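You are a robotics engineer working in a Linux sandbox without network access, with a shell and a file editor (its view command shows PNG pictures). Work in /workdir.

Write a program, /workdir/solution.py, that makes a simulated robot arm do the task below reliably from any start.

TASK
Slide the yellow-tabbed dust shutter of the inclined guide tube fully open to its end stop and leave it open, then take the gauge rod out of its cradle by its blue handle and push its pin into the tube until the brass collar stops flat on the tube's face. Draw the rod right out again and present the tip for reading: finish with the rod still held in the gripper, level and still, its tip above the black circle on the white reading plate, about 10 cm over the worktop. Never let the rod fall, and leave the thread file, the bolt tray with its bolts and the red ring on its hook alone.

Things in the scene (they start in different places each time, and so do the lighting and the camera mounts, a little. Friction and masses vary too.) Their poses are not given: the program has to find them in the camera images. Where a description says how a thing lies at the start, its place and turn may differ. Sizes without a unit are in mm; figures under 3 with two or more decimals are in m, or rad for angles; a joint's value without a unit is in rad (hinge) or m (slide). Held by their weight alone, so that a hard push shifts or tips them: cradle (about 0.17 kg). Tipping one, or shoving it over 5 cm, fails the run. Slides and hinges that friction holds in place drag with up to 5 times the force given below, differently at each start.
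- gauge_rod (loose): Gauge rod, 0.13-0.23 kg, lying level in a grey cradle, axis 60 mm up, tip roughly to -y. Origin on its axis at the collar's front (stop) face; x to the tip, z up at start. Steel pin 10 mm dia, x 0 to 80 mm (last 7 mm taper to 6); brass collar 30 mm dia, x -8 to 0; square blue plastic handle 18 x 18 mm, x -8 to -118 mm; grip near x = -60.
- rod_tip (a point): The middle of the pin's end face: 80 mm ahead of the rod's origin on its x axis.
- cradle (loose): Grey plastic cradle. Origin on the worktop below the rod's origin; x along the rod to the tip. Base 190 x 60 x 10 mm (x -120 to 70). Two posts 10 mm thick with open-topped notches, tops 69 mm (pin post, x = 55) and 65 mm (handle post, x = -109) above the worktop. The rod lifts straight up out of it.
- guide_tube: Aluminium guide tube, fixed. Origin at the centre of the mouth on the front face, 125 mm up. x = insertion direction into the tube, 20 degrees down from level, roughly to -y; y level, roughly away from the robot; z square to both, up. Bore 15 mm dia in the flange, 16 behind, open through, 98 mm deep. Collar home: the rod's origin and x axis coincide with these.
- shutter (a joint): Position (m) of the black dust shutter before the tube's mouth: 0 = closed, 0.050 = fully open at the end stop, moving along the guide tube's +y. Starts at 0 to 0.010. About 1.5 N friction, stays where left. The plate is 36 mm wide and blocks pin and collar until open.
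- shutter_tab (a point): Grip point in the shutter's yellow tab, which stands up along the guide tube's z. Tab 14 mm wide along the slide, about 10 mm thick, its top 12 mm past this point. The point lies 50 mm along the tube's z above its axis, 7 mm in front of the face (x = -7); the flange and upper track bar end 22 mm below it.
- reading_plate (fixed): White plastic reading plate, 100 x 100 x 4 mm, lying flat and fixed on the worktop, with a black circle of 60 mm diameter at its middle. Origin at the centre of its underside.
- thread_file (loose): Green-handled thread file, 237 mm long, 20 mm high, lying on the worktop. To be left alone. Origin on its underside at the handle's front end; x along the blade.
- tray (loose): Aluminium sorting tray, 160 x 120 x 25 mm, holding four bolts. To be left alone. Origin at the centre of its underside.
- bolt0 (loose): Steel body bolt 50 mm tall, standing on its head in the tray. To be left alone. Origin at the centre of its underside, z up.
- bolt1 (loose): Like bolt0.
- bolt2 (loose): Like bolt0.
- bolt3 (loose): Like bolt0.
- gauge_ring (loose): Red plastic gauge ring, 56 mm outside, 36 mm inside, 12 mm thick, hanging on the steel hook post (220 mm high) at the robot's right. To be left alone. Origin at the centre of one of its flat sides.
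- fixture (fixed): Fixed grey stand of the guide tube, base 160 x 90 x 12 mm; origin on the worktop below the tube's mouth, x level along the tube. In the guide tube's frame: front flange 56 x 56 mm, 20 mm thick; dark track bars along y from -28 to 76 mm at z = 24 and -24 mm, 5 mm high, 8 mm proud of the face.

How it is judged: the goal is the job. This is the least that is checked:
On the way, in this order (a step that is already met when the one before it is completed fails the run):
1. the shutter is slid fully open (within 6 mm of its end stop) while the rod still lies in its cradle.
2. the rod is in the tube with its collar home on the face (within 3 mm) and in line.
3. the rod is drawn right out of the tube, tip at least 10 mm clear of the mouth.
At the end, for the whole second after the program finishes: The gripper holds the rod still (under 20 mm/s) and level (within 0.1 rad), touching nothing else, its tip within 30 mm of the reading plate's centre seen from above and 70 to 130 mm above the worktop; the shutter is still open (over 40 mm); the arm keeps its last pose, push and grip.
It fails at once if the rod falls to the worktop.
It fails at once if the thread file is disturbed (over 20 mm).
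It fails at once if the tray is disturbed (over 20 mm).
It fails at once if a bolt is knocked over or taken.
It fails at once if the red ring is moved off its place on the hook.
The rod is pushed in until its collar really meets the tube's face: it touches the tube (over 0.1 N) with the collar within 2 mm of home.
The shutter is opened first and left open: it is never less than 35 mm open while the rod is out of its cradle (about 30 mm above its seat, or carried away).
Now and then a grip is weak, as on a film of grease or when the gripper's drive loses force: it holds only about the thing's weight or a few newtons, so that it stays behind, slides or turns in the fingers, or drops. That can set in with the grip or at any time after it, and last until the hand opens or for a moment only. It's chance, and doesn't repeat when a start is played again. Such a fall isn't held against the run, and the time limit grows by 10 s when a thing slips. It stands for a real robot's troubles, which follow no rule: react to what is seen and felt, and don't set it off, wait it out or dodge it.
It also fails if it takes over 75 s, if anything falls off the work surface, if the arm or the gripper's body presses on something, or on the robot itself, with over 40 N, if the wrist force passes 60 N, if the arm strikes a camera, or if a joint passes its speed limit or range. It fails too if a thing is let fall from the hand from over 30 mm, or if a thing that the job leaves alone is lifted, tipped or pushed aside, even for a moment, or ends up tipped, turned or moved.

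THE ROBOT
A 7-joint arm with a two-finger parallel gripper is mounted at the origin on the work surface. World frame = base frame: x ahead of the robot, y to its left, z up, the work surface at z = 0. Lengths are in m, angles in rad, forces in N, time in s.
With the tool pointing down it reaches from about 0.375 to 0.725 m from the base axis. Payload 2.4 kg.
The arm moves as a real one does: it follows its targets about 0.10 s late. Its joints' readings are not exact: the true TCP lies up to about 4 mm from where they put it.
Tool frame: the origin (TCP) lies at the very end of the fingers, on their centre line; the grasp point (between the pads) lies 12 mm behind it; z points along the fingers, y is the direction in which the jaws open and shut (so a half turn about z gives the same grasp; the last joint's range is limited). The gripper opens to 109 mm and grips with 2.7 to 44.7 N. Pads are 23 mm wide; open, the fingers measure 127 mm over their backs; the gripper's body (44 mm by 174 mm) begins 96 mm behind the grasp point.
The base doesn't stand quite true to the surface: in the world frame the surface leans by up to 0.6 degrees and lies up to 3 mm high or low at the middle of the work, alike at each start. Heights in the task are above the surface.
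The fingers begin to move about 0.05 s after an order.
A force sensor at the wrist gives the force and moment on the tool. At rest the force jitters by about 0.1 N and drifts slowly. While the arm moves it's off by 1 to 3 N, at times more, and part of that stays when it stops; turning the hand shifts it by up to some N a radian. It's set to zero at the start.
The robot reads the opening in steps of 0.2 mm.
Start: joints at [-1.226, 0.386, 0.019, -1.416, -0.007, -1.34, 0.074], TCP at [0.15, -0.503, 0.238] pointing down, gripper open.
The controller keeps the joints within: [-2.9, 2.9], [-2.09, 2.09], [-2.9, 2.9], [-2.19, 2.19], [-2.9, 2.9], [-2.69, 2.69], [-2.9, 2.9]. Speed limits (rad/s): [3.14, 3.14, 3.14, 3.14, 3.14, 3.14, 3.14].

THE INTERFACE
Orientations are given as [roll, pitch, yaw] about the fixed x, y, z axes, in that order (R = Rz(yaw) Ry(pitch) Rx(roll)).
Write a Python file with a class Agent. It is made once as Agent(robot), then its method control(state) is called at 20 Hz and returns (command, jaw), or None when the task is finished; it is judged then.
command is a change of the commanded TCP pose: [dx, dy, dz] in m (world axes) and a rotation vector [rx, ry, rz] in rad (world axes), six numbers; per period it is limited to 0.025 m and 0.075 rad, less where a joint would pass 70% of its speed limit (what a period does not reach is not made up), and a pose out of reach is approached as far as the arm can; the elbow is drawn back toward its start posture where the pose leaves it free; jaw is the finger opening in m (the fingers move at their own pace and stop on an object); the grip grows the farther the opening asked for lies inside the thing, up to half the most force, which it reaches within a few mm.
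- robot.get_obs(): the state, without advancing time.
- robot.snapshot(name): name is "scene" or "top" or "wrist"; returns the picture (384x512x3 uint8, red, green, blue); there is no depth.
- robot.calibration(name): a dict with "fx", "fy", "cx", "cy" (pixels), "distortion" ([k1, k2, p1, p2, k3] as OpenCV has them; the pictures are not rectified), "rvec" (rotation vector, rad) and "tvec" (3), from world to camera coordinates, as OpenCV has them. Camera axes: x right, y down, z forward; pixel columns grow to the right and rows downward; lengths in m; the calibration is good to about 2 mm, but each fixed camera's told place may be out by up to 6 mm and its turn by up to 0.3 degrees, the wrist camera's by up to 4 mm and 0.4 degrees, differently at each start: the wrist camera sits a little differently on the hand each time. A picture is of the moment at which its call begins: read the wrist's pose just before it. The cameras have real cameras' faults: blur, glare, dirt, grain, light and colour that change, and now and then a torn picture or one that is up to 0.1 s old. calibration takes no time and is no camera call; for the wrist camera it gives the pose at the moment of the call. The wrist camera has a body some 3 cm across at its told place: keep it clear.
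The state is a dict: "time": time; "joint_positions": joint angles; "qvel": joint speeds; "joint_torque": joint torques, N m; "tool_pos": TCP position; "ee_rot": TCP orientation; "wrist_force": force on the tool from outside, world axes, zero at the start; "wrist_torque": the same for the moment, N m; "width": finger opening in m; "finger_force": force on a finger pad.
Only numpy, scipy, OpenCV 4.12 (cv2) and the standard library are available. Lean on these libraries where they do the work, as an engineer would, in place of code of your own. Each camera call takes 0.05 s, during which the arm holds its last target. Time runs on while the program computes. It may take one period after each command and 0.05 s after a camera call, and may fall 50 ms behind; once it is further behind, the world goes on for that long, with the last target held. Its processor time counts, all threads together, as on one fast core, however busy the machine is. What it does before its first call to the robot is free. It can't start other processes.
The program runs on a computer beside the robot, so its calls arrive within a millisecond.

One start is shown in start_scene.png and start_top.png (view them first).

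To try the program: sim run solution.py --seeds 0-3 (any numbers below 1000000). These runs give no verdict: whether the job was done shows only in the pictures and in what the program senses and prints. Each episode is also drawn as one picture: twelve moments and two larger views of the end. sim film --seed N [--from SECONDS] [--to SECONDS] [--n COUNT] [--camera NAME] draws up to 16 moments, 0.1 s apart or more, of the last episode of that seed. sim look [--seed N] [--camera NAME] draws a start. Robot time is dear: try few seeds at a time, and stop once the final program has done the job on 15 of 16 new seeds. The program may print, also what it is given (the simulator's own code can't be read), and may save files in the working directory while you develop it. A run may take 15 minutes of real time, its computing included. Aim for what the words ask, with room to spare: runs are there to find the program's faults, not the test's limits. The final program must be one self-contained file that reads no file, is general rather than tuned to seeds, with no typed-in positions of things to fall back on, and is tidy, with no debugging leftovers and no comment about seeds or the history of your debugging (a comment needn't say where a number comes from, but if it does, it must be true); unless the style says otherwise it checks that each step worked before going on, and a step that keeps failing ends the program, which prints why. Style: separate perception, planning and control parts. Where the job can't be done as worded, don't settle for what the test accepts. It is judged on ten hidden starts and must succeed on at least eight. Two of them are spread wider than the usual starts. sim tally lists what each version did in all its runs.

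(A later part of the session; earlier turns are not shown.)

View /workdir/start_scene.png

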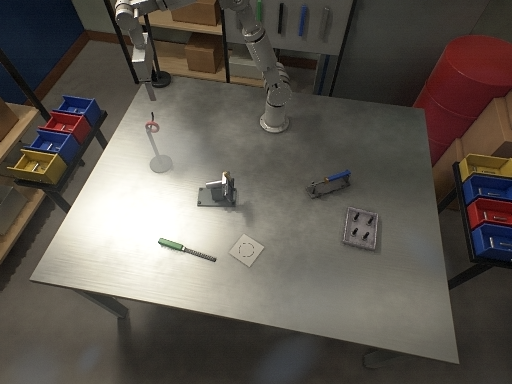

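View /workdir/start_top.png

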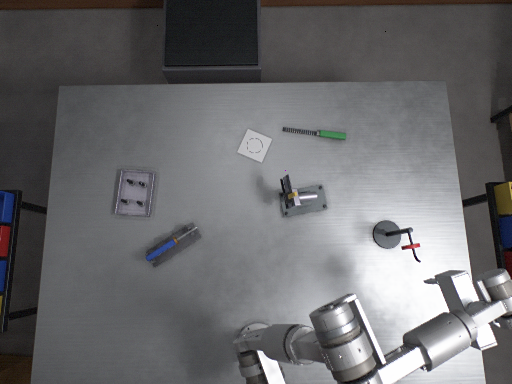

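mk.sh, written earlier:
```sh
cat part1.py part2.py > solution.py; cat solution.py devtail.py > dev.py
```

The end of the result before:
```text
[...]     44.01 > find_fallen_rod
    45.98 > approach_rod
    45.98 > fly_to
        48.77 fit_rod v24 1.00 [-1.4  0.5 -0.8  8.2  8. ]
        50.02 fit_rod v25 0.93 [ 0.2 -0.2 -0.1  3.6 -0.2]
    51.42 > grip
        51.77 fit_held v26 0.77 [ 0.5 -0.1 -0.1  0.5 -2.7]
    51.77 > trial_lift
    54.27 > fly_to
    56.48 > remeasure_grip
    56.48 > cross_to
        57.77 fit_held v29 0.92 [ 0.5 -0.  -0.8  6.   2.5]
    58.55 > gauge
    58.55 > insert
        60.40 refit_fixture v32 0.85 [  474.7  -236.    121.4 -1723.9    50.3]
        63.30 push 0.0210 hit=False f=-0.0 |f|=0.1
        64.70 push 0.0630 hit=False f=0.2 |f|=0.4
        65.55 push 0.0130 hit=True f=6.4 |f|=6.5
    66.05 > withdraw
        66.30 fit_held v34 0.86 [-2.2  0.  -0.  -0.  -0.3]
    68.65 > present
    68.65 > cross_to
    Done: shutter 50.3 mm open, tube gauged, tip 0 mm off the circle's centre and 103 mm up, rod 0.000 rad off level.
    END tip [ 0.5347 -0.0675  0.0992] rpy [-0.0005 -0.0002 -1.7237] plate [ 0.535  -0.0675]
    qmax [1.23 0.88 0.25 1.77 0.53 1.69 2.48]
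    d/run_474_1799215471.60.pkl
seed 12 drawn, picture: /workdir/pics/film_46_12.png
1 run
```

```bash
cd /workdir; python3 sheet.py d/run_474* 12 13 14 15 17 18 19 20 24; python3 tr.py d/run_474* 25.3 32 4 | cut -c1-40,100-
```

View /workdir/m.png

```text
25.32 p [-125.26    0.01  -14.49] e [-3.(tool,cNm) [  3.31 -23.53   0.08] w 17.9 ff 22.3
25.52 p [-120.39   -0.02  -13.92] e [-2.(tool,cNm) [  3.01 -22.32  -0.88] w 17.9 ff 22.4
25.73 p [-116.15   -0.01  -13.5 ] e [-1.(tool,cNm) [  3.03 -22.08  -0.92] w 17.9 ff 22.4
25.93 p [-112.65    0.08  -13.31] e [-4.(tool,cNm) [  2.34 -20.54  -0.94] w 17.9 ff 2.2
26.12 p [-107.84    0.77  -14.09] e [-8.ol,cNm) [  3.39 -17.66   0.04] w 18.1 ff 0.0
26.32 p [-97.49   0.64 -14.16] e [-6.85 ol,cNm) [  6.52 -10.54  -0.12] w 18.1 ff 0.0
26.52 p [-87.97   0.21 -14.21] e [-6.02 ol,cNm) [ 2.34 -9.56 -0.31] w 18.1 ff 0.0
26.73 p [-79.25   0.14 -14.29] e [-5.99 ol,cNm) [  2.83 -10.14  -0.29] w 18.1 ff 0.0
26.93 p [-70.69   0.15 -14.37] e [-6.12 ol,cNm) [  2.4  -10.32  -0.78] w 18.1 ff 0.0
27.12 p [-62.07   0.17 -14.39] e [-6.19 ol,cNm) [  2.41 -10.15  -1.46] w 18.1 ff 0.0
27.32 p [-53.39   0.18 -14.4 ] e [-4.53 ol,cNm) [ 2.62 -9.94 -0.94] w 18.1 ff 0.0
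27.52 p [-46.31  -0.51 -13.62] e [ 0.55 ol,cNm) [  1.65 -10.65  -0.45] w 18.1 ff 0.0
27.73 p [-45.72   0.2  -14.18] e [-0.86 ol,cNm) [ 2.83 -9.93 -0.75] w 18.1 ff 0.0
27.93 p [-44.21   0.23 -14.38] e [-1.35 ol,cNm) [  2.64 -10.62  -1.08] w 18.1 ff 0.0
28.12 p [-42.31   0.24 -14.42] e [-1.45 ol,cNm) [  2.45 -10.9    0.24] w 18.1 ff 0.0
28.32 p [-40.28   0.22 -14.41] e [-1.42 ol,cNm) [  2.68 -10.07   0.21] w 18.1 ff 0.0
28.52 p [-38.25   0.22 -14.4 ] e [-1.39 ol,cNm) [ 3.07 -9.83 -0.75] w 18.1 ff 0.0
28.73 p [-36.37   0.17 -14.36] e [-0.   ol,cNm) [ 2.61 -9.31 -1.24] w 18.1 ff 0.0
28.93 p [-36.26   0.2  -14.51] e [ 0.27 ol,cNm) [ 1.92 -9.63 -0.79] w 18.1 ff 0.0
29.43 p [-36.95  -0.08 -14.82] e [10.85 ol,cNm) [ 1.76 -5.67 -1.11] w 18.1 ff 0.0
29.62 p [-52.16  -1.1  -15.76] e [13.78 cNm) [  2.09 -10.51  -0.42] w 18.1 ff 0.0
29.82 p [-70.06   0.01 -16.25] e [-0.69 ol,cNm) [  4.56 -12.14  -1.04] w 18.1 ff 0.0
30.02 p [-70.51   0.   -15.15] e [-1.12 ol,cNm) [  1.81 -10.18  -0.58] w 18.1 ff 0.0
30.57 p [-69.47   0.03 -14.36] e [ 2.6  ol,cNm) [  3.11 -10.32  -0.5 ] w 18.1 ff 0.0
30.77 p [-70.77  -0.58 -13.04] e [11.36 ol,cNm) [ 2.62  4.12 -0.74] w 18.1 ff 0.0
30.98 p [-85.22  -0.1  -13.89] e [14.54 ol,cNm) [ 2.28 -9.28  0.32] w 18.1 ff 0.0
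31.18 p [-105.59    0.09  -14.31] e [16.(tool,cNm) [  2.14 -10.14   0.03] w 18.1 ff 0.0
31.38 p [-128.08    0.1   -14.47] e [14.(tool,cNm) [  1.91 -10.73  -0.26] w 18.1 ff 0.0
31.57 p [-149.09    0.06  -14.83] e [ 9.(tool,cNm) [  2.85 -10.07  -0.7 ] w 18.1 ff 0.0
31.77 p [-163.     -0.04  -14.91] e [ 3.(tool,cNm) [  2.64 -11.49  -0.06] w 18.1 ff 0.0
31.98 p [-167.8    -0.1   -14.52] e [ 0.(tool,cNm) [  2.88 -11.24   0.47] w 18.1 ff 0.0
```

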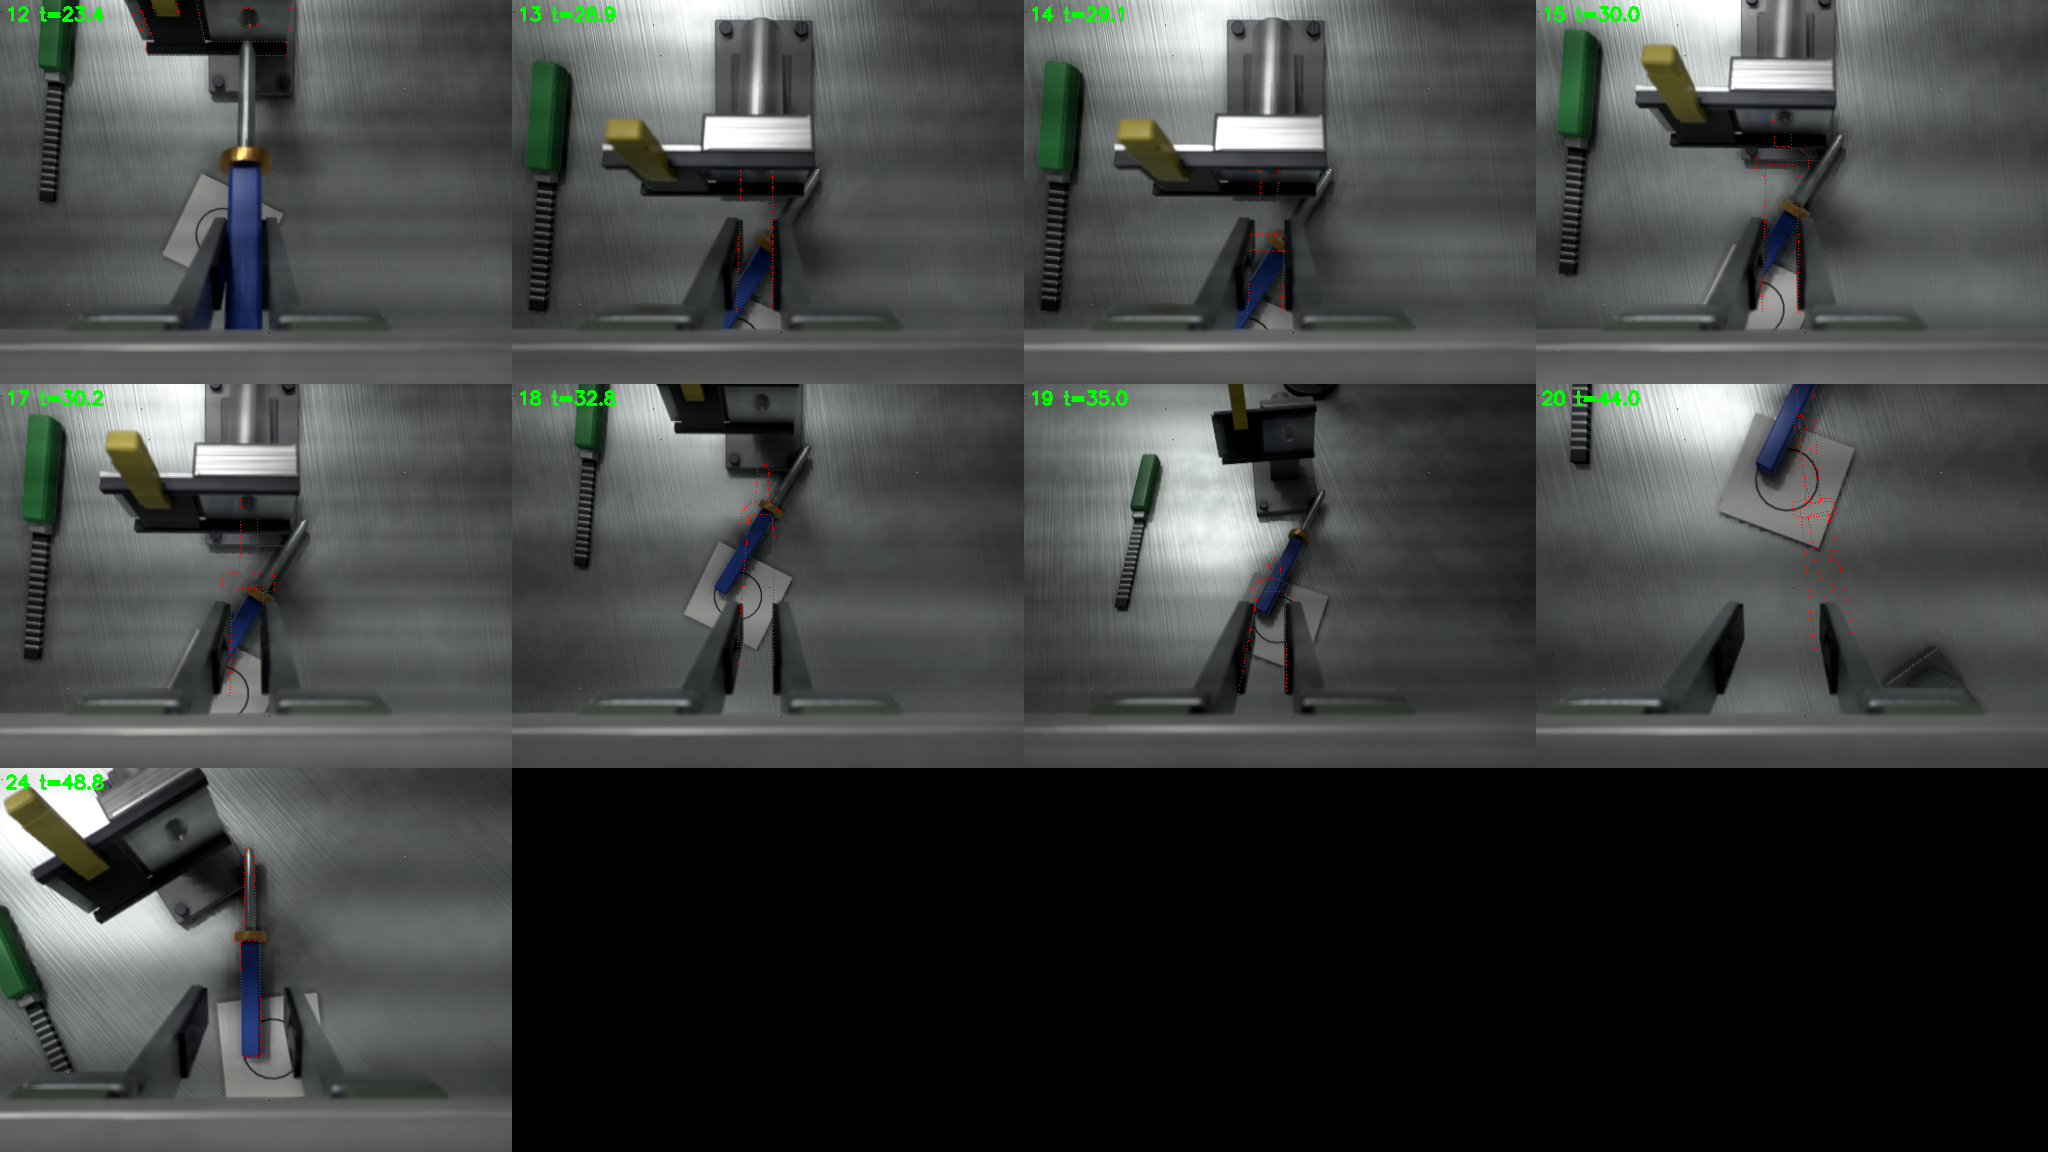

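```bash
cd /workdir; python3 - <<'E'
s=open('part2.py').read()
def rep(a,b):
    global s
    assert a in s,a
    s=s.replace(a,b)
rep("return self.width < 0.008",'return self.width < 0.008 or self.state["finger_force"] < 0.1')
rep("(2.5 if shaded else 1.2)","(3.0 if shaded else 1.2)")
rep("return slide < -0.0025 and abs(depth + slide) < 0.003","return slide < -0.003 and abs(depth + slide) < 0.0035")
rep('''    def empty(self):
''','''    def empty(self):
        """Whether fingers that are ordered shut have nothing between them."""
''')
open('part2.py','w').write(s)
E
sh mk.sh; awk 'length>120{print FILENAME": "FNR": "length}' solution.py; python3 -m pyflakes solution.py 2>&1 | head; sed -n '/^class Job/,$p' solution.py
```

```text
class Job:
    """The order of the work, with a check after each step and ways back from a slip."""

    def __init__(self, arm, eyes):
        self.arm, self.eyes = arm, eyes
        self.overview = None  # the fixed cameras' pictures from the start
        self.plate = None  # x, y of the reading circle
        self.resting = None  # the rod's pose while it is not held, if known
        self.loose = False  # whether it has left its cradle
        self.held = None  # the rod's pose in the tool frame while it is held
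        self.slips = 0  # since the fingers last closed
        self.gauged = False

    def run(self):
        tab = yield from self.survey()
        yield from self.locate_fixture(tab)
        yield from self.open_shutter()
        for attempt in range(2 * TRIES):
            try:
                if attempt:
                    yield from self.recover()
                if self.held is None:
                    yield from self.fetch()
                if not self.gauged or droop(self.held) > 0.3:
                    yield from self.gauge()
                yield from self.present()
                return self.report()
            except Slip:
                print("The rod has slipped; recovering.")
        raise Failure("the rod keeps slipping")

    def report(self):
        rod = self.arm.tool @ self.held
        tip = transform(rod, [PIN_LENGTH, 0, 0])
        print(f"Done: shutter {self.eyes.shutter / MM:.1f} mm open, tube gauged, "
              f"tip {norm(tip[:2] - self.plate) / MM:.0f} mm off the circle's centre and "
              f"{(tip[2] - self.eyes.surface) / MM:.0f} mm up, rod {abs(rod[2, 0]):.3f} rad off level.")

    # ---- Moving about ----

    def go(self, target, what, **options):
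        if not (yield from self.arm.reach(target, **options)):
            raise Failure(f"the arm cannot reach {what}")

    def awkwardness(self, tool):
        """Zero for a pose that is easy to reach and leaves room between the hand and the fixture."""
        return strain(tool) + 5 * max(0.012 - clearance(tool, self.eyes.tube), 0)

    def easiest(self, pose_for):
        """The best of the TCP poses pose_for(heading), keeping near the tube's heading if that will do."""
        turns = np.radians([0, 15, -15, 30, -30, 45, 60, 75, 90])
        return min((pose_for(heading(self.eyes.tube) + turn) for turn in turns), key=self.awkwardness)

    def fly_to(self, target):
        """Rise, and go to above a target, turning the hand the way that its last joint allows."""
        arm = self.arm
        yield from arm.move(at_least(arm.goal, SAFE_HEIGHT))
        over = at_least(target, SAFE_HEIGHT)
        outward = np.arctan2(over[1, 3], over[0, 3])
        if abs(wrap(heading(over) - outward) - wrap(heading(arm.goal) - outward)) > 2.5:
            yield from arm.move(hand(grasp_point(over) + 0.02 * UP, outward, GRIP_LEAN / 2))
        yield from arm.move(over)

    # ---- The shutter ----

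    def survey(self):
        for _ in range(TRIES):
            self.overview = self.eyes.overhead("top", "scene")
            self.resting, self.plate = self.overview.rod(CRADLE_HEIGHT), self.overview.circle()
            tab = None if self.resting is None else self.overview.tab(self.resting)
            if tab is not None and self.plate is not None:
                self.eyes.calibrate_mount(self.eyes.look())
                return tab
            yield from self.arm.wait(0.2)
        raise Failure("the fixed cameras do not show the rod, the shutter's tab and the reading plate")

    def locate_fixture(self, tab):
        arm, eyes = self.arm, self.eyes
        over_hook = 0.29
        yield from arm.move(at_least(arm.goal, over_hook))
        yield from arm.move(pose([*tab[:2], over_hook], yaw=ROUGH_HEADING) @ hand([-0.05, 0, 0], lean=0.3))
        for turn in (0, 0.3, -0.3, 0):
            yield from arm.reach(pose(tab, yaw=ROUGH_HEADING + turn) @ hand([-0.075, 0, 0.05], lean=0.45), 0.01)
            view = eyes.look(frames=3)
            if eyes.calibrate_mount(view) and eyes.find_fixture(view, tab):
                return
        raise Failure("the wrist camera does not make out the fixture")

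    def astride_tab(self):
        return self.eyes.tube @ hand([-0.009, self.eyes.shutter, 0.054], lean=TUBE_SLOPE + 0.15)

    def slide_shutter(self):
        """Close the fingers around the tab and push it along until the end stop is felt."""
        arm, eyes = self.arm, self.eyes
        play = 0.001
        yield from arm.set_jaw(TAB_WIDTH + 2 * play)
        zero = yield from arm.tare()
        along = eyes.tube[:3, 1]
        if not (yield from arm.push(along, max(SHUTTER_TRAVEL - eyes.shutter - 0.002, 0), 0.035, zero, 16, 1e-4)):
            drag = np.clip(-(arm.force - zero) @ along, 0, 10)
            yield from arm.push(along, 0.015, 0.012, zero, drag + 4, 1e-4)
        yield from arm.move(shift(*(-0.004 * along)) @ arm.goal)
        yield from arm.set_jaw(0.035)

    def inspect_shutter(self):
        for aside in (0, 0.02, -0.02):
            yield from self.arm.reach(self.eyes.tube @ hand([-0.10, aside, 0.04], lean=0.75), 0.01)
            if self.eyes.refit_fixture(self.eyes.look(frames=3), shutter_moved=True):
                return
        raise Failure("the wrist camera does not make out the shutter")

    def open_shutter(self):
        arm, eyes = self.arm, self.eyes
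        for _ in range(TRIES):
            arm.jaw = 0.045
            yield from self.go(raised(self.astride_tab(), 0.04), "the shutter's tab")
            eyes.refit_fixture(eyes.look())
            if (yield from arm.move_guarded(self.astride_tab(), 0.06, 8)):
                yield from self.slide_shutter()
            yield from arm.move(raised(arm.goal, 0.04))
            yield from self.inspect_shutter()
            if eyes.shutter > SHUTTER_TRAVEL - 0.002:
                return
            yield from arm.move(at_least(arm.goal, SAFE_HEIGHT))
        raise Failure("the shutter does not open fully")

    # ---- Taking the rod ----

    def find_fallen_rod(self):
        arm = self.arm
        arm.jaw = OPEN
        for _ in range(TRIES):
            yield from arm.reach(raised(at_least(arm.goal, SAFE_HEIGHT), 0.03), 0.01)
            self.resting = self.eyes.overhead("top", "scene", "wrist").rod(self.eyes.surface + LYING_HEIGHT)
            if self.resting is not None:
                return
        raise Failure("no camera shows the fallen rod")

    def leans_for(self, rod):
        """The leans of the hand to try for a grip, the easiest first."""
        def cost(lean):
            return max(self.awkwardness(raised(grasp_for(rod, lean, self.eyes.surface), h)) for h in (0, 0.04, 0.08))

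        return sorted(GRIP_LEAN * np.array([1, 0.8, 0.5, 0]), key=cost)

    def approach_rod(self, height):
        """Measure the resting rod from two heights and hover over its handle; gives the grasp, or None."""
        arm, eyes = self.arm, self.eyes
        arm.jaw = 0.06 if not self.loose else 0.045
        lookout = raised(grasp_for(self.resting, self.leans_for(self.resting)[0] / 2, self.eyes.surface), height)
        while clearance(lookout, eyes.tube) < 0.015:
            lookout = raised(lookout, 0.02)
        if self.loose and norm(difference(arm.goal, lookout)) > 0.4:
            yield from self.fly_to(lookout)
        yield from arm.reach(lookout, 0.01)
        far = eyes.look()
        rod = eyes.find_rod(far, self.resting, self.loose)
        if rod is None:
            return None
        for lean in self.leans_for(rod):
            if (yield from arm.reach(raised(grasp_for(rod, lean, self.eyes.surface), 0.04))):
                rod, share = eyes.fit_rod([far, eyes.look()], rod, self.loose)
                if share < eyes.GOOD:
                    return None
                self.resting = rod
                return grasp_for(rod, lean, self.eyes.surface)
        raise Failure("the arm cannot reach the rod")

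    def grip(self, rod):
        """Close the fingers on a rod that lies between them; gives whether they hold it."""
        arm = self.arm
        yield from arm.set_jaw(SHUT)
        expected = inv(arm.tool) @ rod
        self.held, self.slips = None, 0
        if 0.015 < arm.width < 0.021:
            expected[1, 3] = 0  # the fingers centre the handle and square it
            expected = pose(yaw=-heading(expected)) @ expected
            self.held = self.eyes.refine_held(self.eyes.look(frames=3), expected)
        return self.held is not None

    def release(self):
        self.held = None
        yield from self.arm.set_jaw(0.04)

    def is_steady(self):
        """Whether the rod still sits in the hand as it did; a second look rules out a bad picture."""
        yield from self.arm.settle()
        shaded = norm((self.arm.tool @ self.held - self.eyes.tube)[:3, 3]) < 0.015  # by the upper track bar
        return not self.arm.empty and any(
            abs(self.eyes.slide_in_hand(self.eyes.look(frames=frames), self.held)) < (3.0 if shaded else 1.2) * MM
            for frames in (1, 3))

    def check_hold(self):
        if not (yield from self.is_steady()):
            raise Slip

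    def trial_lift(self, height):
        """Lift the rod a little; if it does not follow, go back down. Gives whether it followed."""
        start = self.arm.goal
        yield from self.arm.move(raised(start, height))
        yield from self.arm.wait(0.2)
        if (yield from self.is_steady()) and self.arm.squeezing:
            return True
        yield from self.arm.move_guarded(start, 0.02, 6)
        return False

    def fetch(self):
        arm = self.arm
        for attempt, height in enumerate((0.10, 0.12, 0.09, 0.11, 0.10)):
            if self.resting is None:
                yield from self.find_fallen_rod()
            grasp = yield from self.approach_rod(height)
            if grasp is None:
                if self.loose or attempt:
                    self.resting, self.loose = None, True
                continue
            arm.jaw = 0.04
            if (yield from arm.move_guarded(grasp, 0.05, 4)) and not self.loose:
                yield from arm.reach(grasp, 0.0015)
            yield from arm.settle()
            if (yield from self.grip(self.resting)) and (yield from self.trial_lift(0.011)):
                yield from arm.move(at_least(arm.goal, CARRY_HEIGHT))
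                fell, self.loose, self.resting = self.loose, True, None
                yield from self.check_hold()
                if fell:
                    yield from self.fly_to(self.sighting_pose())
                    yield from self.remeasure_grip()
                return
            print("The grip did not hold; taking the rod again.")
            yield from self.release()
            yield from arm.move(raised(arm.goal, 0.04))
        raise Failure("the rod cannot be picked up")

    # ---- Gauging ----

    def depth(self, rod):
        """Where the collar's face is along the tube; zero is home."""
        return (inv(self.eyes.tube) @ rod)[0, 3]

    def carry_to(self, rod, what, **options):
        yield from self.go(rod @ inv(self.held), what, **options)

    def insert(self, offset):
        """Aim the pin at the mouth and push it in until the collar stops; gives whether it is home."""
        arm, eyes = self.arm, self.eyes
        yield from self.carry_to(eyes.tube @ shift(x=-PIN_LENGTH - STAND_OFF), "the tube", speed=0.2)
        yield from self.check_hold()
        view = eyes.look(frames=3)
        eyes.refit_fixture(view, rod=view.tool @ self.held)
        if eyes.shutter < SHUTTER_TRAVEL - 0.008:
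            raise Failure("the shutter is no longer open")
        yield from self.carry_to(eyes.tube @ shift(-PIN_LENGTH - 0.008, 0, offset), "the tube", tolerance=0.001)
        along = eyes.tube[:3, 0]
        zero = yield from arm.tare()
        for until, speed, limit in ((0.012 - PIN_LENGTH, 0.02, 5), (-0.005, 0.045, 8), (0.008, 0.01, 5)):
            way = until - self.depth(arm.goal @ self.held)
            if (yield from arm.push(along, way, speed, zero, limit, 1e-4)):
                break
        yield from arm.wait(0.3)
        pressing = -(arm.force - zero) @ along > 2
        depth = self.depth(arm.tool @ self.held)
        if pressing and abs(depth) < 0.0025 and (yield from self.is_steady()):
            return True
        # With a weak grip the face pushes the rod back through the fingers.
        slide = eyes.slide_in_hand(eyes.look(frames=3), self.held, list(np.arange(-0.015, MM, 0.003)))
        return slide < -0.003 and abs(depth + slide) < 0.0035

    def regrip_in_tube(self):
        """Let the tube hold the rod while the fingers take it anew; gives False if it is not in there."""
        arm, eyes = self.arm, self.eyes
        rod = eyes.find_rod_in_tube(eyes.look(frames=3))
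        if rod is None:
            return False
        print("Taking a new grip with the rod in the tube.")
        for _ in range(TRIES):
            yield from self.release()
            yield from self.go(grasp_for(rod, GRIP_LEAN, self.eyes.surface), "the rod in the tube", speed=0.08)
            seen = eyes.find_rod_in_tube(eyes.look(frames=3))
            if seen is None:
                self.held = None
                raise Slip
            rod = seen
            yield from arm.reach(grasp_for(rod, GRIP_LEAN, self.eyes.surface), 0.0015)
            if (yield from self.grip(rod)):
                return True
        raise Failure("the rod cannot be gripped in the tube")

    def withdraw(self):
        """Draw the rod out, seeing on the way that it follows; gives whether it had to be gripped anew."""
        arm = self.arm
        back = -self.eyes.tube[:3, 0]
        regripped = False
        if droop(self.held) > 0.2 or not arm.squeezing or not (yield from self.is_steady()):
            regripped = yield from self.regrip_in_tube()
        for _ in range(TRIES):
            for until in (-0.025, -PIN_LENGTH - STAND_OFF):
                way = self.depth(arm.goal @ self.held) - until
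                if way > 0:
                    yield from arm.move(shift(*(back * way)) @ arm.goal, 0.06)
                    if not (yield from self.is_steady()):
                        break
            else:
                return regripped
            regripped = yield from self.regrip_in_tube()
            if not regripped:
                way = self.depth(arm.goal @ self.held) + PIN_LENGTH + 2 * STAND_OFF
                yield from arm.move(shift(*(back * way)) @ arm.goal, 0.06)
                raise Slip
        raise Failure("the rod does not come out of the tube")

    def gauge(self):
        for offset in (0, 0, 0.003, -0.003):
            self.gauged |= yield from self.insert(offset)
            regripped = yield from self.withdraw()
            if regripped or not self.gauged:
                yield from self.remeasure_grip()
            if self.gauged:
                return
            print("The collar did not come home; trying again.")
        raise Failure("the collar does not come home")

    # ---- Presenting ----

    def reading_pose(self):
        tip = [*self.plate, self.eyes.surface + READING_HEIGHT]
        return self.easiest(lambda yaw: pose(tip, yaw=yaw) @ shift(x=-PIN_LENGTH) @ inv(self.held))

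    def cross_to(self, target):
        """Carry the rod to a place by the plate, going over the fixture unless both ends are before it."""
        if max(self.depth(T @ self.held) for T in (self.arm.goal, target)) > -PIN_LENGTH - 0.012:
            yield from self.fly_to(target)
        yield from self.go(target, "the reading plate", tolerance=0.005, speed=0.15)

    def present(self):
        arm = self.arm
        target = self.reading_pose()
        yield from self.cross_to(raised(target, 0.08))
        yield from self.check_hold()
        centre = self.eyes.overhead("wrist").circle(self.plate)
        if centre is not None:
            target, self.plate = shift(*(centre - self.plate)) @ target, centre
        if not (yield from arm.move_guarded(target, 0.06, 6)):
            raise Slip
        yield from self.go(target, "the reading plate")
        yield from self.check_hold()

    # ---- After a slip ----

    def sighting_pose(self):
        """A TCP pose in which the wrist camera sees the rod's tip against the white plate."""
        def pose_for(yaw):
            tool = pose(pitch=max(TUBE_SLOPE, droop(self.held)), yaw=yaw) @ shift(x=-PIN_LENGTH) @ inv(self.held)
            to_camera = transform(tool, self.eyes.camera_in_tool())
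            return shift(*self.plate, self.eyes.surface) @ shift(*(to_camera * 0.10 / to_camera[2])) @ tool

        return self.easiest(pose_for)

    def remeasure_grip(self):
        yield from self.cross_to(self.sighting_pose())
        seen = self.eyes.search_held(self.eyes.look(frames=3), self.held, np.linspace(-0.2, 0.2, 7))
        if seen is None:
            raise Slip
        self.held = seen
        yield from self.arm.wait(0.3)
        yield from self.check_hold()

    def free_heading(self):
        """A heading for the rod, with its tip on the plate, that leaves handle and hand over bare worktop."""
        headings = ROUGH_HEADING + np.radians(np.arange(-30, 76, 7.5))
        behind = np.arange(0.10, 0.24, 0.02)[:, None]
        spots = np.stack([self.plate[0] - behind * np.cos(headings), self.plate[1] - behind * np.sin(headings)], -1)
        awkward = [max(self.awkwardness(pose([*self.plate, 0], yaw=yaw) @ hand(point, lean=lean))
                       for point, lean in (([-0.035, 0, 0.13], 0.75), ([-0.13, 0, 0.02], 0.4))) for yaw in headings]
        cost = self.overview.clutter(spots).max(0) + 10 * np.array(awkward) + 0.03 * np.abs(headings - ROUGH_HEADING)
        return headings[cost.argmin()]

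    def find_rod_in_hand(self):
        """Update the rod's pose in the hand after a slip; gives whether the camera made it out."""
        yield from self.arm.settle()
        if self.arm.empty:
            raise Slip
        usual = inv(hand([GRIP_X, 0, -GRIP_SINK], lean=GRIP_LEAN))
        seen = self.eyes.search_held(self.eyes.look(frames=3), usual, np.radians(np.arange(-32, 121, 8)))
        hanging = inv(self.arm.tool) @ pose(grasp_point(self.arm.tool), pitch=np.pi / 2, yaw=heading(self.arm.tool))
        self.held = hanging @ shift(x=-GRIP_X) if seen is None else seen
        return seen is not None

    def swing_back(self):
        """Stand the drooping rod's tip on the plate and lower the hand in an arc, so that it swings back."""
        arm = self.arm
        floor = pose([*self.plate, self.eyes.surface + PLATE_TOP], yaw=self.free_heading())
        end_slope = 0.4
        end_lean = GRIP_LEAN - end_slope
        lean = np.clip(GRIP_LEAN + droop(self.held) - 1.1, end_lean, 0.8)

        def tip_from_grasp():
            tool = hand([0, 0, 0], lean=lean)
            return transform(tool @ self.held, [PIN_LENGTH, 0, 0])

        def over_plate(height):
            return floor @ hand([-tip_from_grasp()[0], 0, height], lean=lean)

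        yield from self.go(over_plate(0.2), "the reading plate", tolerance=0.01, speed=0.15)
        seen = yield from self.find_rod_in_hand()
        ahead, _, up = tip_from_grasp()
        gap = 0.015 if seen else 0.06
        yield from arm.move(over_plate(gap - up), 0.12)
        zero = yield from arm.tare()
        yield from arm.push(-UP, gap + 0.004, 0.03, zero, 3)
        height = grasp_point(inv(floor) @ arm.goal)[2]
        length, slope = np.hypot(ahead, height), np.arctan2(height, ahead)
        path = [floor @ hand(length * np.array([-np.cos(angle), 0, np.sin(angle)]), lean=tilt)
                for angle, tilt in np.linspace([slope, lean], [min(end_slope, slope), end_lean], 50)]
        yield from arm.press_along(path, zero, 9)

    def lay_down(self):
        """Lower a rod whose tip rests on the plate until it lies there, and let go to get a fresh grip."""
        arm = self.arm
        point, yaw = grasp_point(arm.goal), heading(arm.goal)
        yield from arm.move_guarded(hand([*point[:2], self.eyes.surface + 0.021], yaw, GRIP_LEAN - 0.1), 0.04, 12)
        self.resting = pose(grasp_point(arm.goal), yaw=yaw) @ shift(x=-GRIP_X)
        yield from self.release()
        yield from arm.move(raised(arm.goal, 0.04))

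    def recover(self):
        """Get back to a known grip, or to an open hand from which the rod is fetched again."""
        arm = self.arm
        if self.held is None or arm.empty:
            self.held = self.resting = None
            return
        self.slips += 1
        yield from arm.move(at_least(arm.goal, CARRY_HEIGHT))
        seen = yield from self.find_rod_in_hand()
        failing = self.slips > 1 or not arm.squeezing
        if failing or not seen or droop(self.held) > 0.5:
            yield from self.swing_back()
            if failing or not (yield from self.find_rod_in_hand()) or not (yield from self.trial_lift(0.02)):
                yield from self.lay_down()
                return
        yield from self.remeasure_grip()


class Agent:
    def __init__(self, robot):
        cv2.setNumThreads(1)
        self.arm = Arm(robot.get_obs())
        self.job = Job(self.arm, Perception(robot))
        self.steps = self.job.run()

    def control(self, state):
        self.arm.state = state
        try:
            return next(self.steps, None)
        except Failure as failure:
            print(f"Stopped: {failure}.")
            return None
```

```bash
cd /workdir; python3 - <<'E'
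s=open('part2.py').read()
def rep(a,b):
    global s
    assert a in s,a
    s=s.replace(a,b)
rep('''        self.slips += 1
        yield from arm.move(at_least(arm.goal, CARRY_HEIGHT))
        seen = yield from self.find_rod_in_hand()
''','''        yield from arm.move(at_least(arm.goal, CARRY_HEIGHT))
        before = self.held
        seen = yield from self.find_rod_in_hand()
        if norm(difference(before, self.held)[:3]) > 0.006:
            self.slips += 1
''')
rep("self.slips = 0  # since the fingers last closed","self.slips = 0  # large ones, since the fingers last closed")
rep('''        for until, speed, limit in ((0.012 - PIN_LENGTH, 0.02, 5), (-0.005, 0.045, 8), (0.008, 0.01, 5)):
''','''        entering, sliding, seating = (0.012 - PIN_LENGTH, 0.02, 5), (-0.005, 0.045, 8), (0.008, 0.01, 5)
        for until, speed, limit in (entering, sliding, seating):
''')
rep("TRIES = 4\n","GIVE = 1e-4  # how readily the hand yields sideways while it pushes\nTRIES = 4\n")
s=s.replace(", 1e-4)",", GIVE)")
rep('''    def fetch(self):
''','''    def fetch(self):
        """Pick the rod up from its cradle, or from wherever it has fallen."""
''')
rep('''    def survey(self):
''','''    def survey(self):
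        """Find the rod, the plate and the tab roughly with the fixed cameras; gives the tab's place."""
''')
rep('''    def gauge(self):
''','''    def gauge(self):
        """Push the rod home and draw it out again; later tries aim a little higher and lower."""
''')
rep('''    def remeasure_grip(self):
''','''    def remeasure_grip(self):
        """Measure the rod's pose in the hand exactly, and see that it stays so."""
''')
open('part2.py','w').write(s)
E
sh mk.sh; awk 'length>120{print FILENAME": "FNR": "length}' solution.py; sim run solution.py --seeds 100-103
```

```text
seed 100: ran (38.57 s, 0.17 s of it while the program computed)
  peaks (forces smoothed over 0.04 s; joint_speed as a share of its limit): {'wrist_N': 8.36, 'joint_speed': 0.48}
  printed:
    Done: shutter 50.5 mm open, tube gauged, tip 2 mm off the circle's centre and 103 mm up, rod 0.001 rad off level.
seed 101: ran (36.8 s, 0.15 s of it while the program computed)
  peaks (forces smoothed over 0.04 s; joint_speed as a share of its limit): {'wrist_N': 8.86, 'joint_speed': 0.51}
  printed:
    Done: shutter 50.4 mm open, tube gauged, tip 2 mm off the circle's centre and 103 mm up, rod 0.001 rad off level.
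seed 102: ran (37.1 s, 0.15 s of it while the program computed)
  peaks (forces smoothed over 0.04 s; joint_speed as a share of its limit): {'wrist_N': 8.89, 'joint_speed': 0.55}
  printed:
    Done: shutter 50.3 mm open, tube gauged, tip 0 mm off the circle's centre and 103 mm up, rod 0.000 rad off level.
seed 103: ran (38.42 s, 0.17 s of it while the program computed)
  peaks (forces smoothed over 0.04 s; joint_speed as a share of its limit): {'wrist_N': 9.68, 'joint_speed': 0.44}
  printed:
    Done: shutter 50.5 mm open, tube gauged, tip 2 mm off the circle's centre and 103 mm up, rod 0.000 rad off level.
seed 100 drawn, picture: /workdir/pics/film_50_100.png
seed 101 drawn, picture: /workdir/pics/film_50_101.png
seed 102 drawn, picture: /workdir/pics/film_50_102.png
seed 103 drawn, picture: /workdir/pics/film_50_103.png
4 run
```

```bash
cd /workdir; sim run solution.py --seeds 104-109 | grep -v printed
```

View /workdir/pics/film_50_100.png

```text
seed 104: ran (8.15 s, 0.2 s of it while the program computed)
  peaks (forces smoothed over 0.04 s; joint_speed as a share of its limit): {'wrist_N': 1.83, 'joint_speed': 0.5}
    Stopped: the arm cannot reach the shutter's tab.
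seed 105: ran (8.21 s, 0.16 s of it while the program computed)
  peaks (forces smoothed over 0.04 s; joint_speed as a share of its limit): {'wrist_N': 2.01, 'joint_speed': 0.44}
    Stopped: the arm cannot reach the shutter's tab.
seed 106: ran (8.36 s, 0.21 s of it while the program computed)
  peaks (forces smoothed over 0.04 s; joint_speed as a share of its limit): {'wrist_N': 1.76, 'joint_speed': 0.43}
    Stopped: the arm cannot reach the shutter's tab.
seed 107: ran (38.3 s, 0.2 s of it while the program computed)
  peaks (forces smoothed over 0.04 s; joint_speed as a share of its limit): {'wrist_N': 12.86, 'joint_speed': 0.45}
    Done: shutter 49.8 mm open, tube gauged, tip 0 mm off the circle's centre and 103 mm up, rod 0.000 rad off level.
seed 108: ran (37.86 s, 0.16 s of it while the program computed)
  peaks (forces smoothed over 0.04 s; joint_speed as a share of its limit): {'wrist_N': 10.29, 'joint_speed': 0.42}
    Done: shutter 50.6 mm open, tube gauged, tip 0 mm off the circle's centre and 103 mm up, rod 0.000 rad off level.
seed 109: ran (37.8 s, 0.15 s of it while the program computed)
  peaks (forces smoothed over 0.04 s; joint_speed as a share of its limit): {'wrist_N': 11.43, 'joint_speed': 0.56}
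    Done: shutter 50.5 mm open, tube gauged, tip 2 mm off the circle's centre and 103 mm up, rod 0.000 rad off level.
seed 104 drawn, picture: /workdir/pics/film_56_104.png
seed 105 drawn, picture: /workdir/pics/film_56_105.png
seed 106 drawn, picture: /workdir/pics/film_56_106.png
seed 107 drawn, picture: /workdir/pics/film_56_107.png
seed 108 drawn, picture: /workdir/pics/film_56_108.png
seed 109 drawn, picture: /workdir/pics/film_56_109.png
6 run
```

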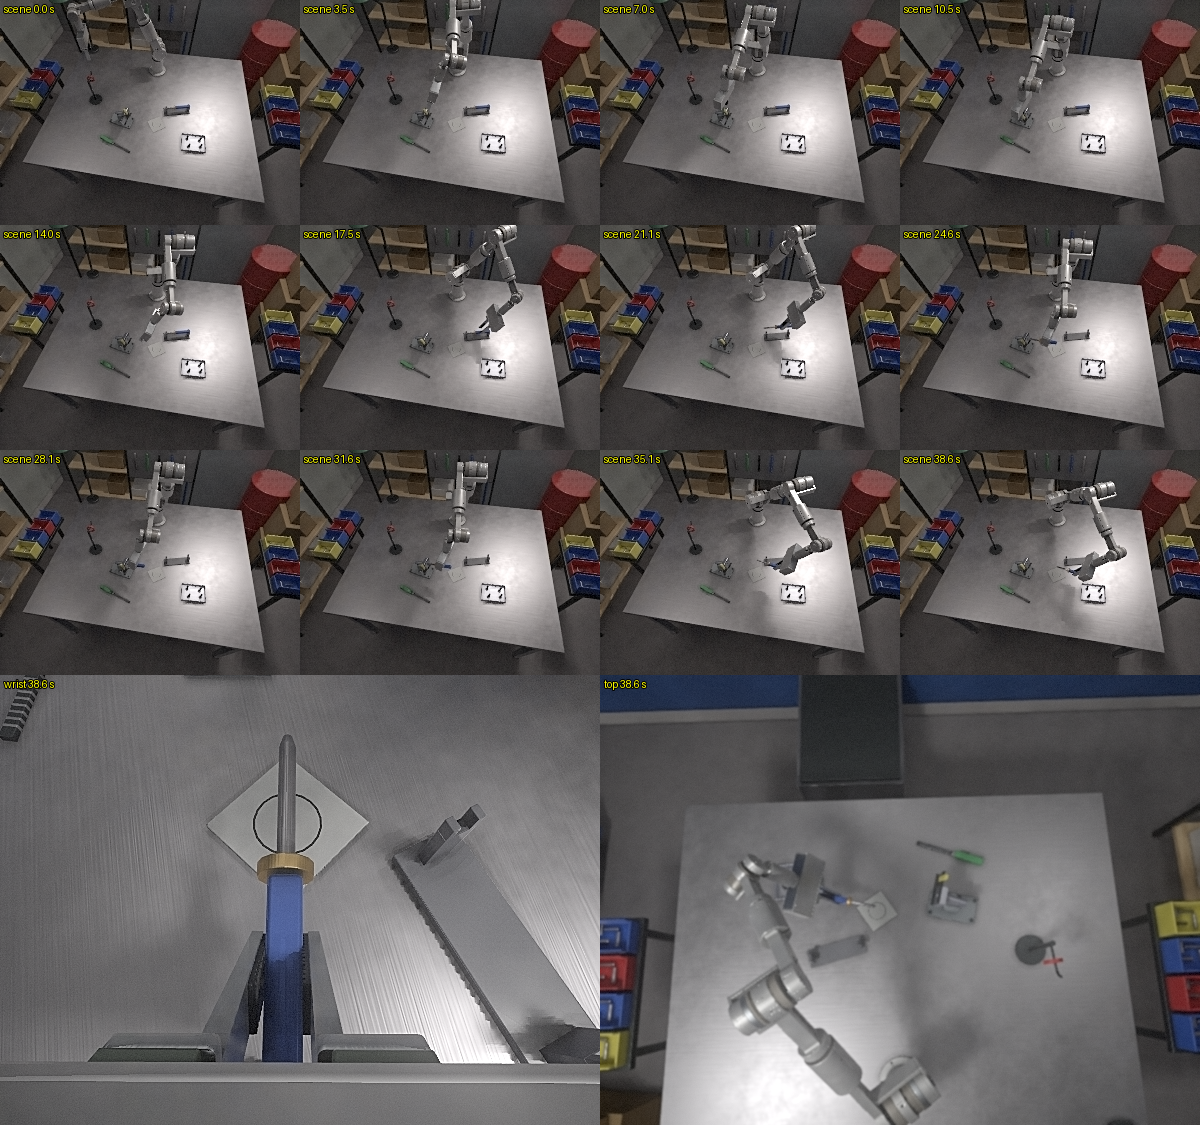

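```bash
cd /workdir; sim run dev.py --seeds 104-104 | tail -8; python3 - <<'E'
import pickle,glob,os
from solution import *
np.set_printoptions(precision=1,suppress=True,linewidth=200)
L=pickle.load(open(max(glob.glob('d/run_*'),key=os.path.getmtime),'rb'))
F=L['fixture']; tube=pose(F[:3],pitch=TUBE_SLOPE,yaw=F[3]); tg=raised(tube @ hand([-0.009, F[4], 0.054], lean=TUBE_SLOPE + 0.15),.04)
for st,g,j in L['st'][-62:]:
    T=pose(st['tool_pos'],*st['ee_rot']); print(round(st['time'],2),difference(tg,T)*1e3,difference(tg,g)[:3]*1e3,st['qvel']*1e3)
E
```

```text
        4.45 calibrate_mount v3 0.93 [2.6 1.9 2. ]
        4.45 find_fixture v3 0.97 [  549.4  -156.1   121.5 -1744.2     4.1]
    4.45 > open_shutter
    Stopped: the arm cannot reach the shutter's tab.
    qmax [1.23 0.5  0.25 1.62 0.51 1.48 1.93]
    d/run_549_1799215698.07.pkl
seed 104 drawn, picture: /workdir/pics/film_57_104.png
1 run
3.45 [  -6.6   49.3   74.9 -157.3   13.6  166.3] [-3.9 58.2 58. ] [ 129.3   37.4 -168.7 -125.1  -84.7  145.9  112.6]
3.5 [  -7.4   47.5   71.7 -167.9   15.3  161.5] [-3.9 61.  49.6] [ 217.1   51.5 -163.6 -265.4 -251.4  170.6  339.9]
3.55 [  -8.3   49.    66.2 -179.9   18.   155.9] [-3.9 64.1 40.4] [ 343.2   81.7 -142.6 -353.4 -194.2  284.5  468.1]
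3.6 [  -7.4   52.7   58.9 -193.4   18.2  159.9] [-3.9 67.2 31.3] [ 394.1  111.3 -135.4 -411.6 -295.8  447.3  426.1]
3.65 [  -6.6   57.4   50.4 -209.3   19.1  163.8] [-3.9 70.  22.8] [ 428.7  139.6  -89.8 -443.4 -325.6  359.5  547.4]
3.7 [  -6.2   62.3   41.3 -226.8   21.   167.1] [-3.9 72.4 15.8] [ 487.   161.6 -184.3 -436.9 -336.6  360.7  547.4]
3.75 [  -6.    66.9   32.5 -244.9   22.8  170. ] [-3.9 74.1 10.6] [ 479.5  174.9 -184.1 -398.5 -324.4  326.5  541.6]
3.8 [  -5.8   71.2   24.2 -260.2   24.3  172.6] [-3.9 75.2  7.4] [ 379.1  169.7 -165.  -330.9 -294.8  272.1  449.8]
3.85 [  -6.    73.4   17.5 -274.5   26.5  174.2] [-3.9 75.7  6. ] [ 308.4  142.5 -161.  -247.1 -212.   212.8  345.4]
3.9 [  -6.1   75.2   12.5 -284.8   27.8  174.9] [-3.9 75.8  5.8] [ 234.   105.6 -136.2 -162.3 -134.6  153.4  243.9]
3.95 [  -6.2   76.1    9.4 -291.8   28.3  174.6] [-3.9 75.8  5.8] [ 153.7   65.7 -123.4  -88.2  -74.4   91.3  140.3]
4.0 [  -6.3   76.1    8.  -296.1   28.4  173.6] [-3.9 75.8  5.8] [  98.5   35.  -114.5  -32.8  -23.9   50.4   56.3]
4.05 [  -6.3   75.6    7.6 -298.6   28.1  172.2] [-3.9 75.8  5.8] [  68.2   18.5 -105.9   -5.8    0.1   30.7   13.3]
4.1 [  -6.4   74.8    7.6 -300.5   27.8  171.1] [-3.9 75.8  5.8] [ 55.5  10.9 -96.3   1.6   0.3  22.9  -1. ]
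4.15 [  -6.5   74.2    7.6 -301.8   27.8  169.8] [-3.9 75.8  5.8] [ 47.6   9.8 -88.3   2.4  33.6  18.2 -17.5]
4.2 [  -6.9   73.8    7.4 -301.7   28.5  169. ] [-3.9 75.8  5.8] [ 42.8  12.  -85.9  -0.8  35.4  14.3 -27.8]
4.25 [  -7.3   73.6    7.1 -301.6   29.2  168.5] [-3.9 75.8  5.8] [ 45.1  12.2 -80.8  -1.2  37.3  15.8 -26.9]
4.3 [  -7.6   73.3    6.8 -301.5   30.   168.1] [-3.9 75.8  5.8] [ 43.5  12.8 -80.2   0.1  37.5  15.1 -27.1]
4.35 [  -8.    73.1    6.6 -301.4   30.8  167.8] [-3.9 75.8  5.8] [ 45.3  15.6 -78.4   3.1  37.5  11.4 -30.8]
4.4 [  -8.1   73.     6.5 -301.3   31.1  167.4] [-3.9 75.8  5.8] [ 46.3  10.6 -75.7  17.4  32.3  15.  -28.6]
4.45 [  -8.    72.8    6.5 -301.2   30.9  167. ] [-7.9 72.6  6.5] [ 44.   10.8 -75.4  21.5  33.1  13.  -25.9]
4.78 [  -7.2   73.7    6.9 -300.6   29.2  167.9] [-7.8 71.1  6.4] [ 14.1   1.7 -17.1   8.3  12.3   5.7 -10.1]
4.83 [  -7.1   73.9    6.9 -299.7   29.   168.1] [-7.4 67.8  6.1] [ 20.1   5.2 -41.5  22.8  54.2  14.3 -46.2]
4.88 [  -6.8   74.5    6.7 -296.2   28.5  168.8] [-6.8 62.3  5.6] [  12.2    6.5  -52.8   53.   137.5   32.2 -115.9]
4.93 [  -6.    75.7    6.1 -284.9   26.6  168.8] [-6.  54.9  4.9] [-169.9    7.8   -5.1  107.2  261.7   62.4 -176.7]
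4.98 [  -5.4   72.6    5.7 -269.5   25.3  161.7] [-5.  46.   4.1] [-352.1   -1.1  -41.4  168.9  387.3   54.5 -324.7]
5.03 [  -4.8   66.8    5.3 -246.6   23.4  148.9] [-4.  36.4  3.3] [-519.8    8.4  -19.4  238.7  540.7   65.8 -455.5]
5.08 [  -4.    59.4    4.7 -216.7   20.8  131.8] [-2.9 26.8  2.4] [-659.1   27.9   -1.8  304.8  656.5   43.5 -544.9]
5.13 [  -3.1   50.3    4.1 -182.3   17.6  111.1] [-2.  17.9  1.6] [-754.7   56.7   -2.   358.7  725.8    9.4 -600.7]
5.18 [  -2.3   39.7    3.5 -146.3   13.8   87.9] [-1.2 10.5  0.9] [-803.1   84.    17.   384.   735.7   -5.1 -603.6]
5.23 [  -1.4   29.3    2.9 -110.     9.5   64. ] [-0.6  5.1  0.5] [-803.8  106.6   47.8  389.4  714.7  -68.9 -555.9]
5.28 [ -1.1  18.5   2.2 -76.5   5.8  39.9] [-0.2  1.7  0.2] [-741.7  117.6    5.   359.1  630.7  -83.6 -497.4]
5.33 [ -1.9   7.3   2.  -52.7   3.6  16.3] [-0.   0.2  0. ] [-576.2   95.9   19.2  279.2  375.8 -149.3 -256.1]
5.38 [ -2.5   0.8   1.7 -32.7   2.9   1.1] [0. 0. 0.] [-359.7   79.5   23.8  199.8  362.1  -83.8 -250.1]
5.43 [ -1.7  -2.1   1.3 -18.5   0.3  -6. ] [0. 0. 0.] [-199.9   50.9   24.4  122.1  207.5    6.1 -165.7]
5.48 [ -0.8  -2.8   1.  -10.2  -1.9  -7.4] [0. 0. 0.] [-76.5  21.5  35.5  57.5 119.1 -38.5 -99.1]
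5.53 [ 0.  -1.1  0.7 -4.6 -2.1 -4.5] [0. 0. 0.] [-12.5  10.5  97.9  26.8  59.8 -22.3 -54.9]
5.58 [ 1.4  2.2  0.3 -0.1 -2.9  1.8] [0. 0. 0.] [ 82.9  10.8  -6.8  15.   -7.8 -31.5 -28.8]
5.63 [ 2.1  4.5  0.3  1.1 -3.   6.3] [0. 0. 0.] [ 43.7   2.5  19.9  12.2  39.    2.  -37.9]
5.68 [ 2.3  5.   0.3  1.9 -2.8  9.3] [0. 0. 0.] [ -0.5   5.6 -34.6   8.5  -2.4   3.7 -56.9]
5.73 [ 2.1  4.2  0.4  1.5 -2.6  8.6] [1.9 3.8 0.3] [  2.    3.6 -39.4   6.5  16.5   1.1  -2.6]
5.78 [ 1.9  3.6  0.4  1.3 -2.6  7. ] [1.  2.1 0.2] [  3.4   4.8 -38.3   4.3  16.    2.3  -5.5]
5.83 [ 1.6  2.9  0.4  1.1 -2.4  5.4] [0.2 0.4 0. ] [  5.3   7.6 -44.6   3.8  11.5  -5.5  -1.9]
5.88 [ 1.1  2.1  0.3  0.7 -1.8  3.3] [0. 0. 0.] [ -2.8   8.1 -49.3   2.5  12.2  -5.   -3. ]
5.93 [ 0.5  0.8  0.2  0.  -1.   0.7] [0. 0. 0.] [ -7.3   9.1 -51.4   5.4   9.3  -6.5  -2.3]
5.98 [-0.1 -0.4  0.1 -0.5 -0.2 -1.9] [0. 0. 0.] [-11.1   5.1 -42.3   4.   14.   -1.1  -4.1]
6.03 [-0.6 -1.5  0.1 -0.8  0.1 -4.2] [0. 0. 0.] [-14.3   6.7 -34.3   3.7  11.6  -1.6  -4.6]
6.08 [-0.9 -2.5  0.1 -0.9  0.2 -6.1] [0. 0. 0.] [-17.2   4.9 -28.    5.7  11.3   2.2  -7.1]
6.13 [-1.2 -3.4  0.1 -1.   0.3 -7.9] [0. 0. 0.] [-16.1   2.2 -27.4   5.   11.2  -0.4  -8.7]
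6.18 [-1.5 -4.3  0.1 -1.   0.3 -9.6] [0. 0. 0.] [-16.2   3.5 -27.1   5.4  10.2  -0.   -6.6]
6.23 [ -1.8  -5.1   0.1  -1.1   0.4 -11.1] [0. 0. 0.] [-13.4   2.3 -23.8   5.3   9.    1.4  -9.3]
6.28 [ -2.   -5.7   0.1  -1.7   0.6 -12. ] [0. 0. 0.] [ 17.8   2.9 -27.7   4.1  23.6   5.   -9.6]
6.33 [ -1.9  -5.2   0.1  -1.2   0.5 -11.5] [-1.7 -4.6  0.1] [ 26.9   4.9 -16.2   4.7  18.   -0.4  -9.6]
6.38 [ -1.7  -4.6   0.1  -1.    0.5 -10.6] [-0.9 -2.6  0.1] [ 28.7   0.7 -19.1   5.3   7.4  -0.8  -8.8]
6.43 [-1.6 -4.1  0.1 -1.1  0.6 -9.4] [-0.2 -0.5  0. ] [ 38.1   1.7 -16.4   1.1   2.1   0.3 -10.8]
6.48 [-1.2 -2.9  0.1 -1.1  0.7 -6.7] [0. 0. 0.] [ 56.9   0.8  -2.7   1.1   9.4  -1.5 -17.3]
6.53 [-0.6 -0.9  0.  -0.4  0.7 -2.8] [0. 0. 0.] [ 67.5  -0.1  -0.8  -0.3  12.3   4.5 -13.7]
6.58 [ 0.1  1.   0.  -0.1  0.4  1.2] [0. 0. 0.] [ 65.9   2.2   1.    3.9  10.6   3.4 -13.1]
6.63 [ 0.8  2.8 -0.   0.2  0.2  4.7] [0. 0. 0.] [ 69.7   2.5 -11.4   2.4   9.3   1.  -11.8]
6.68 [ 1.3  4.4 -0.   0.2  0.1  7.8] [0. 0. 0.] [ 69.    2.  -16.1   3.9  10.2   1.2  -8.5]
6.73 [ 1.7  5.3 -0.1  1.1 -0.2  9.1] [0. 0. 0.] [ 10.2   4.3 -20.6   1.4 -26.9   1.4  -9.4]
6.78 [ 1.4  4.5 -0.   0.1  0.1  8.5] [ 1.4  4.5 -0. ] [ -1.1   2.4 -29.2   2.9  -3.4   0.1  -9.8]
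```

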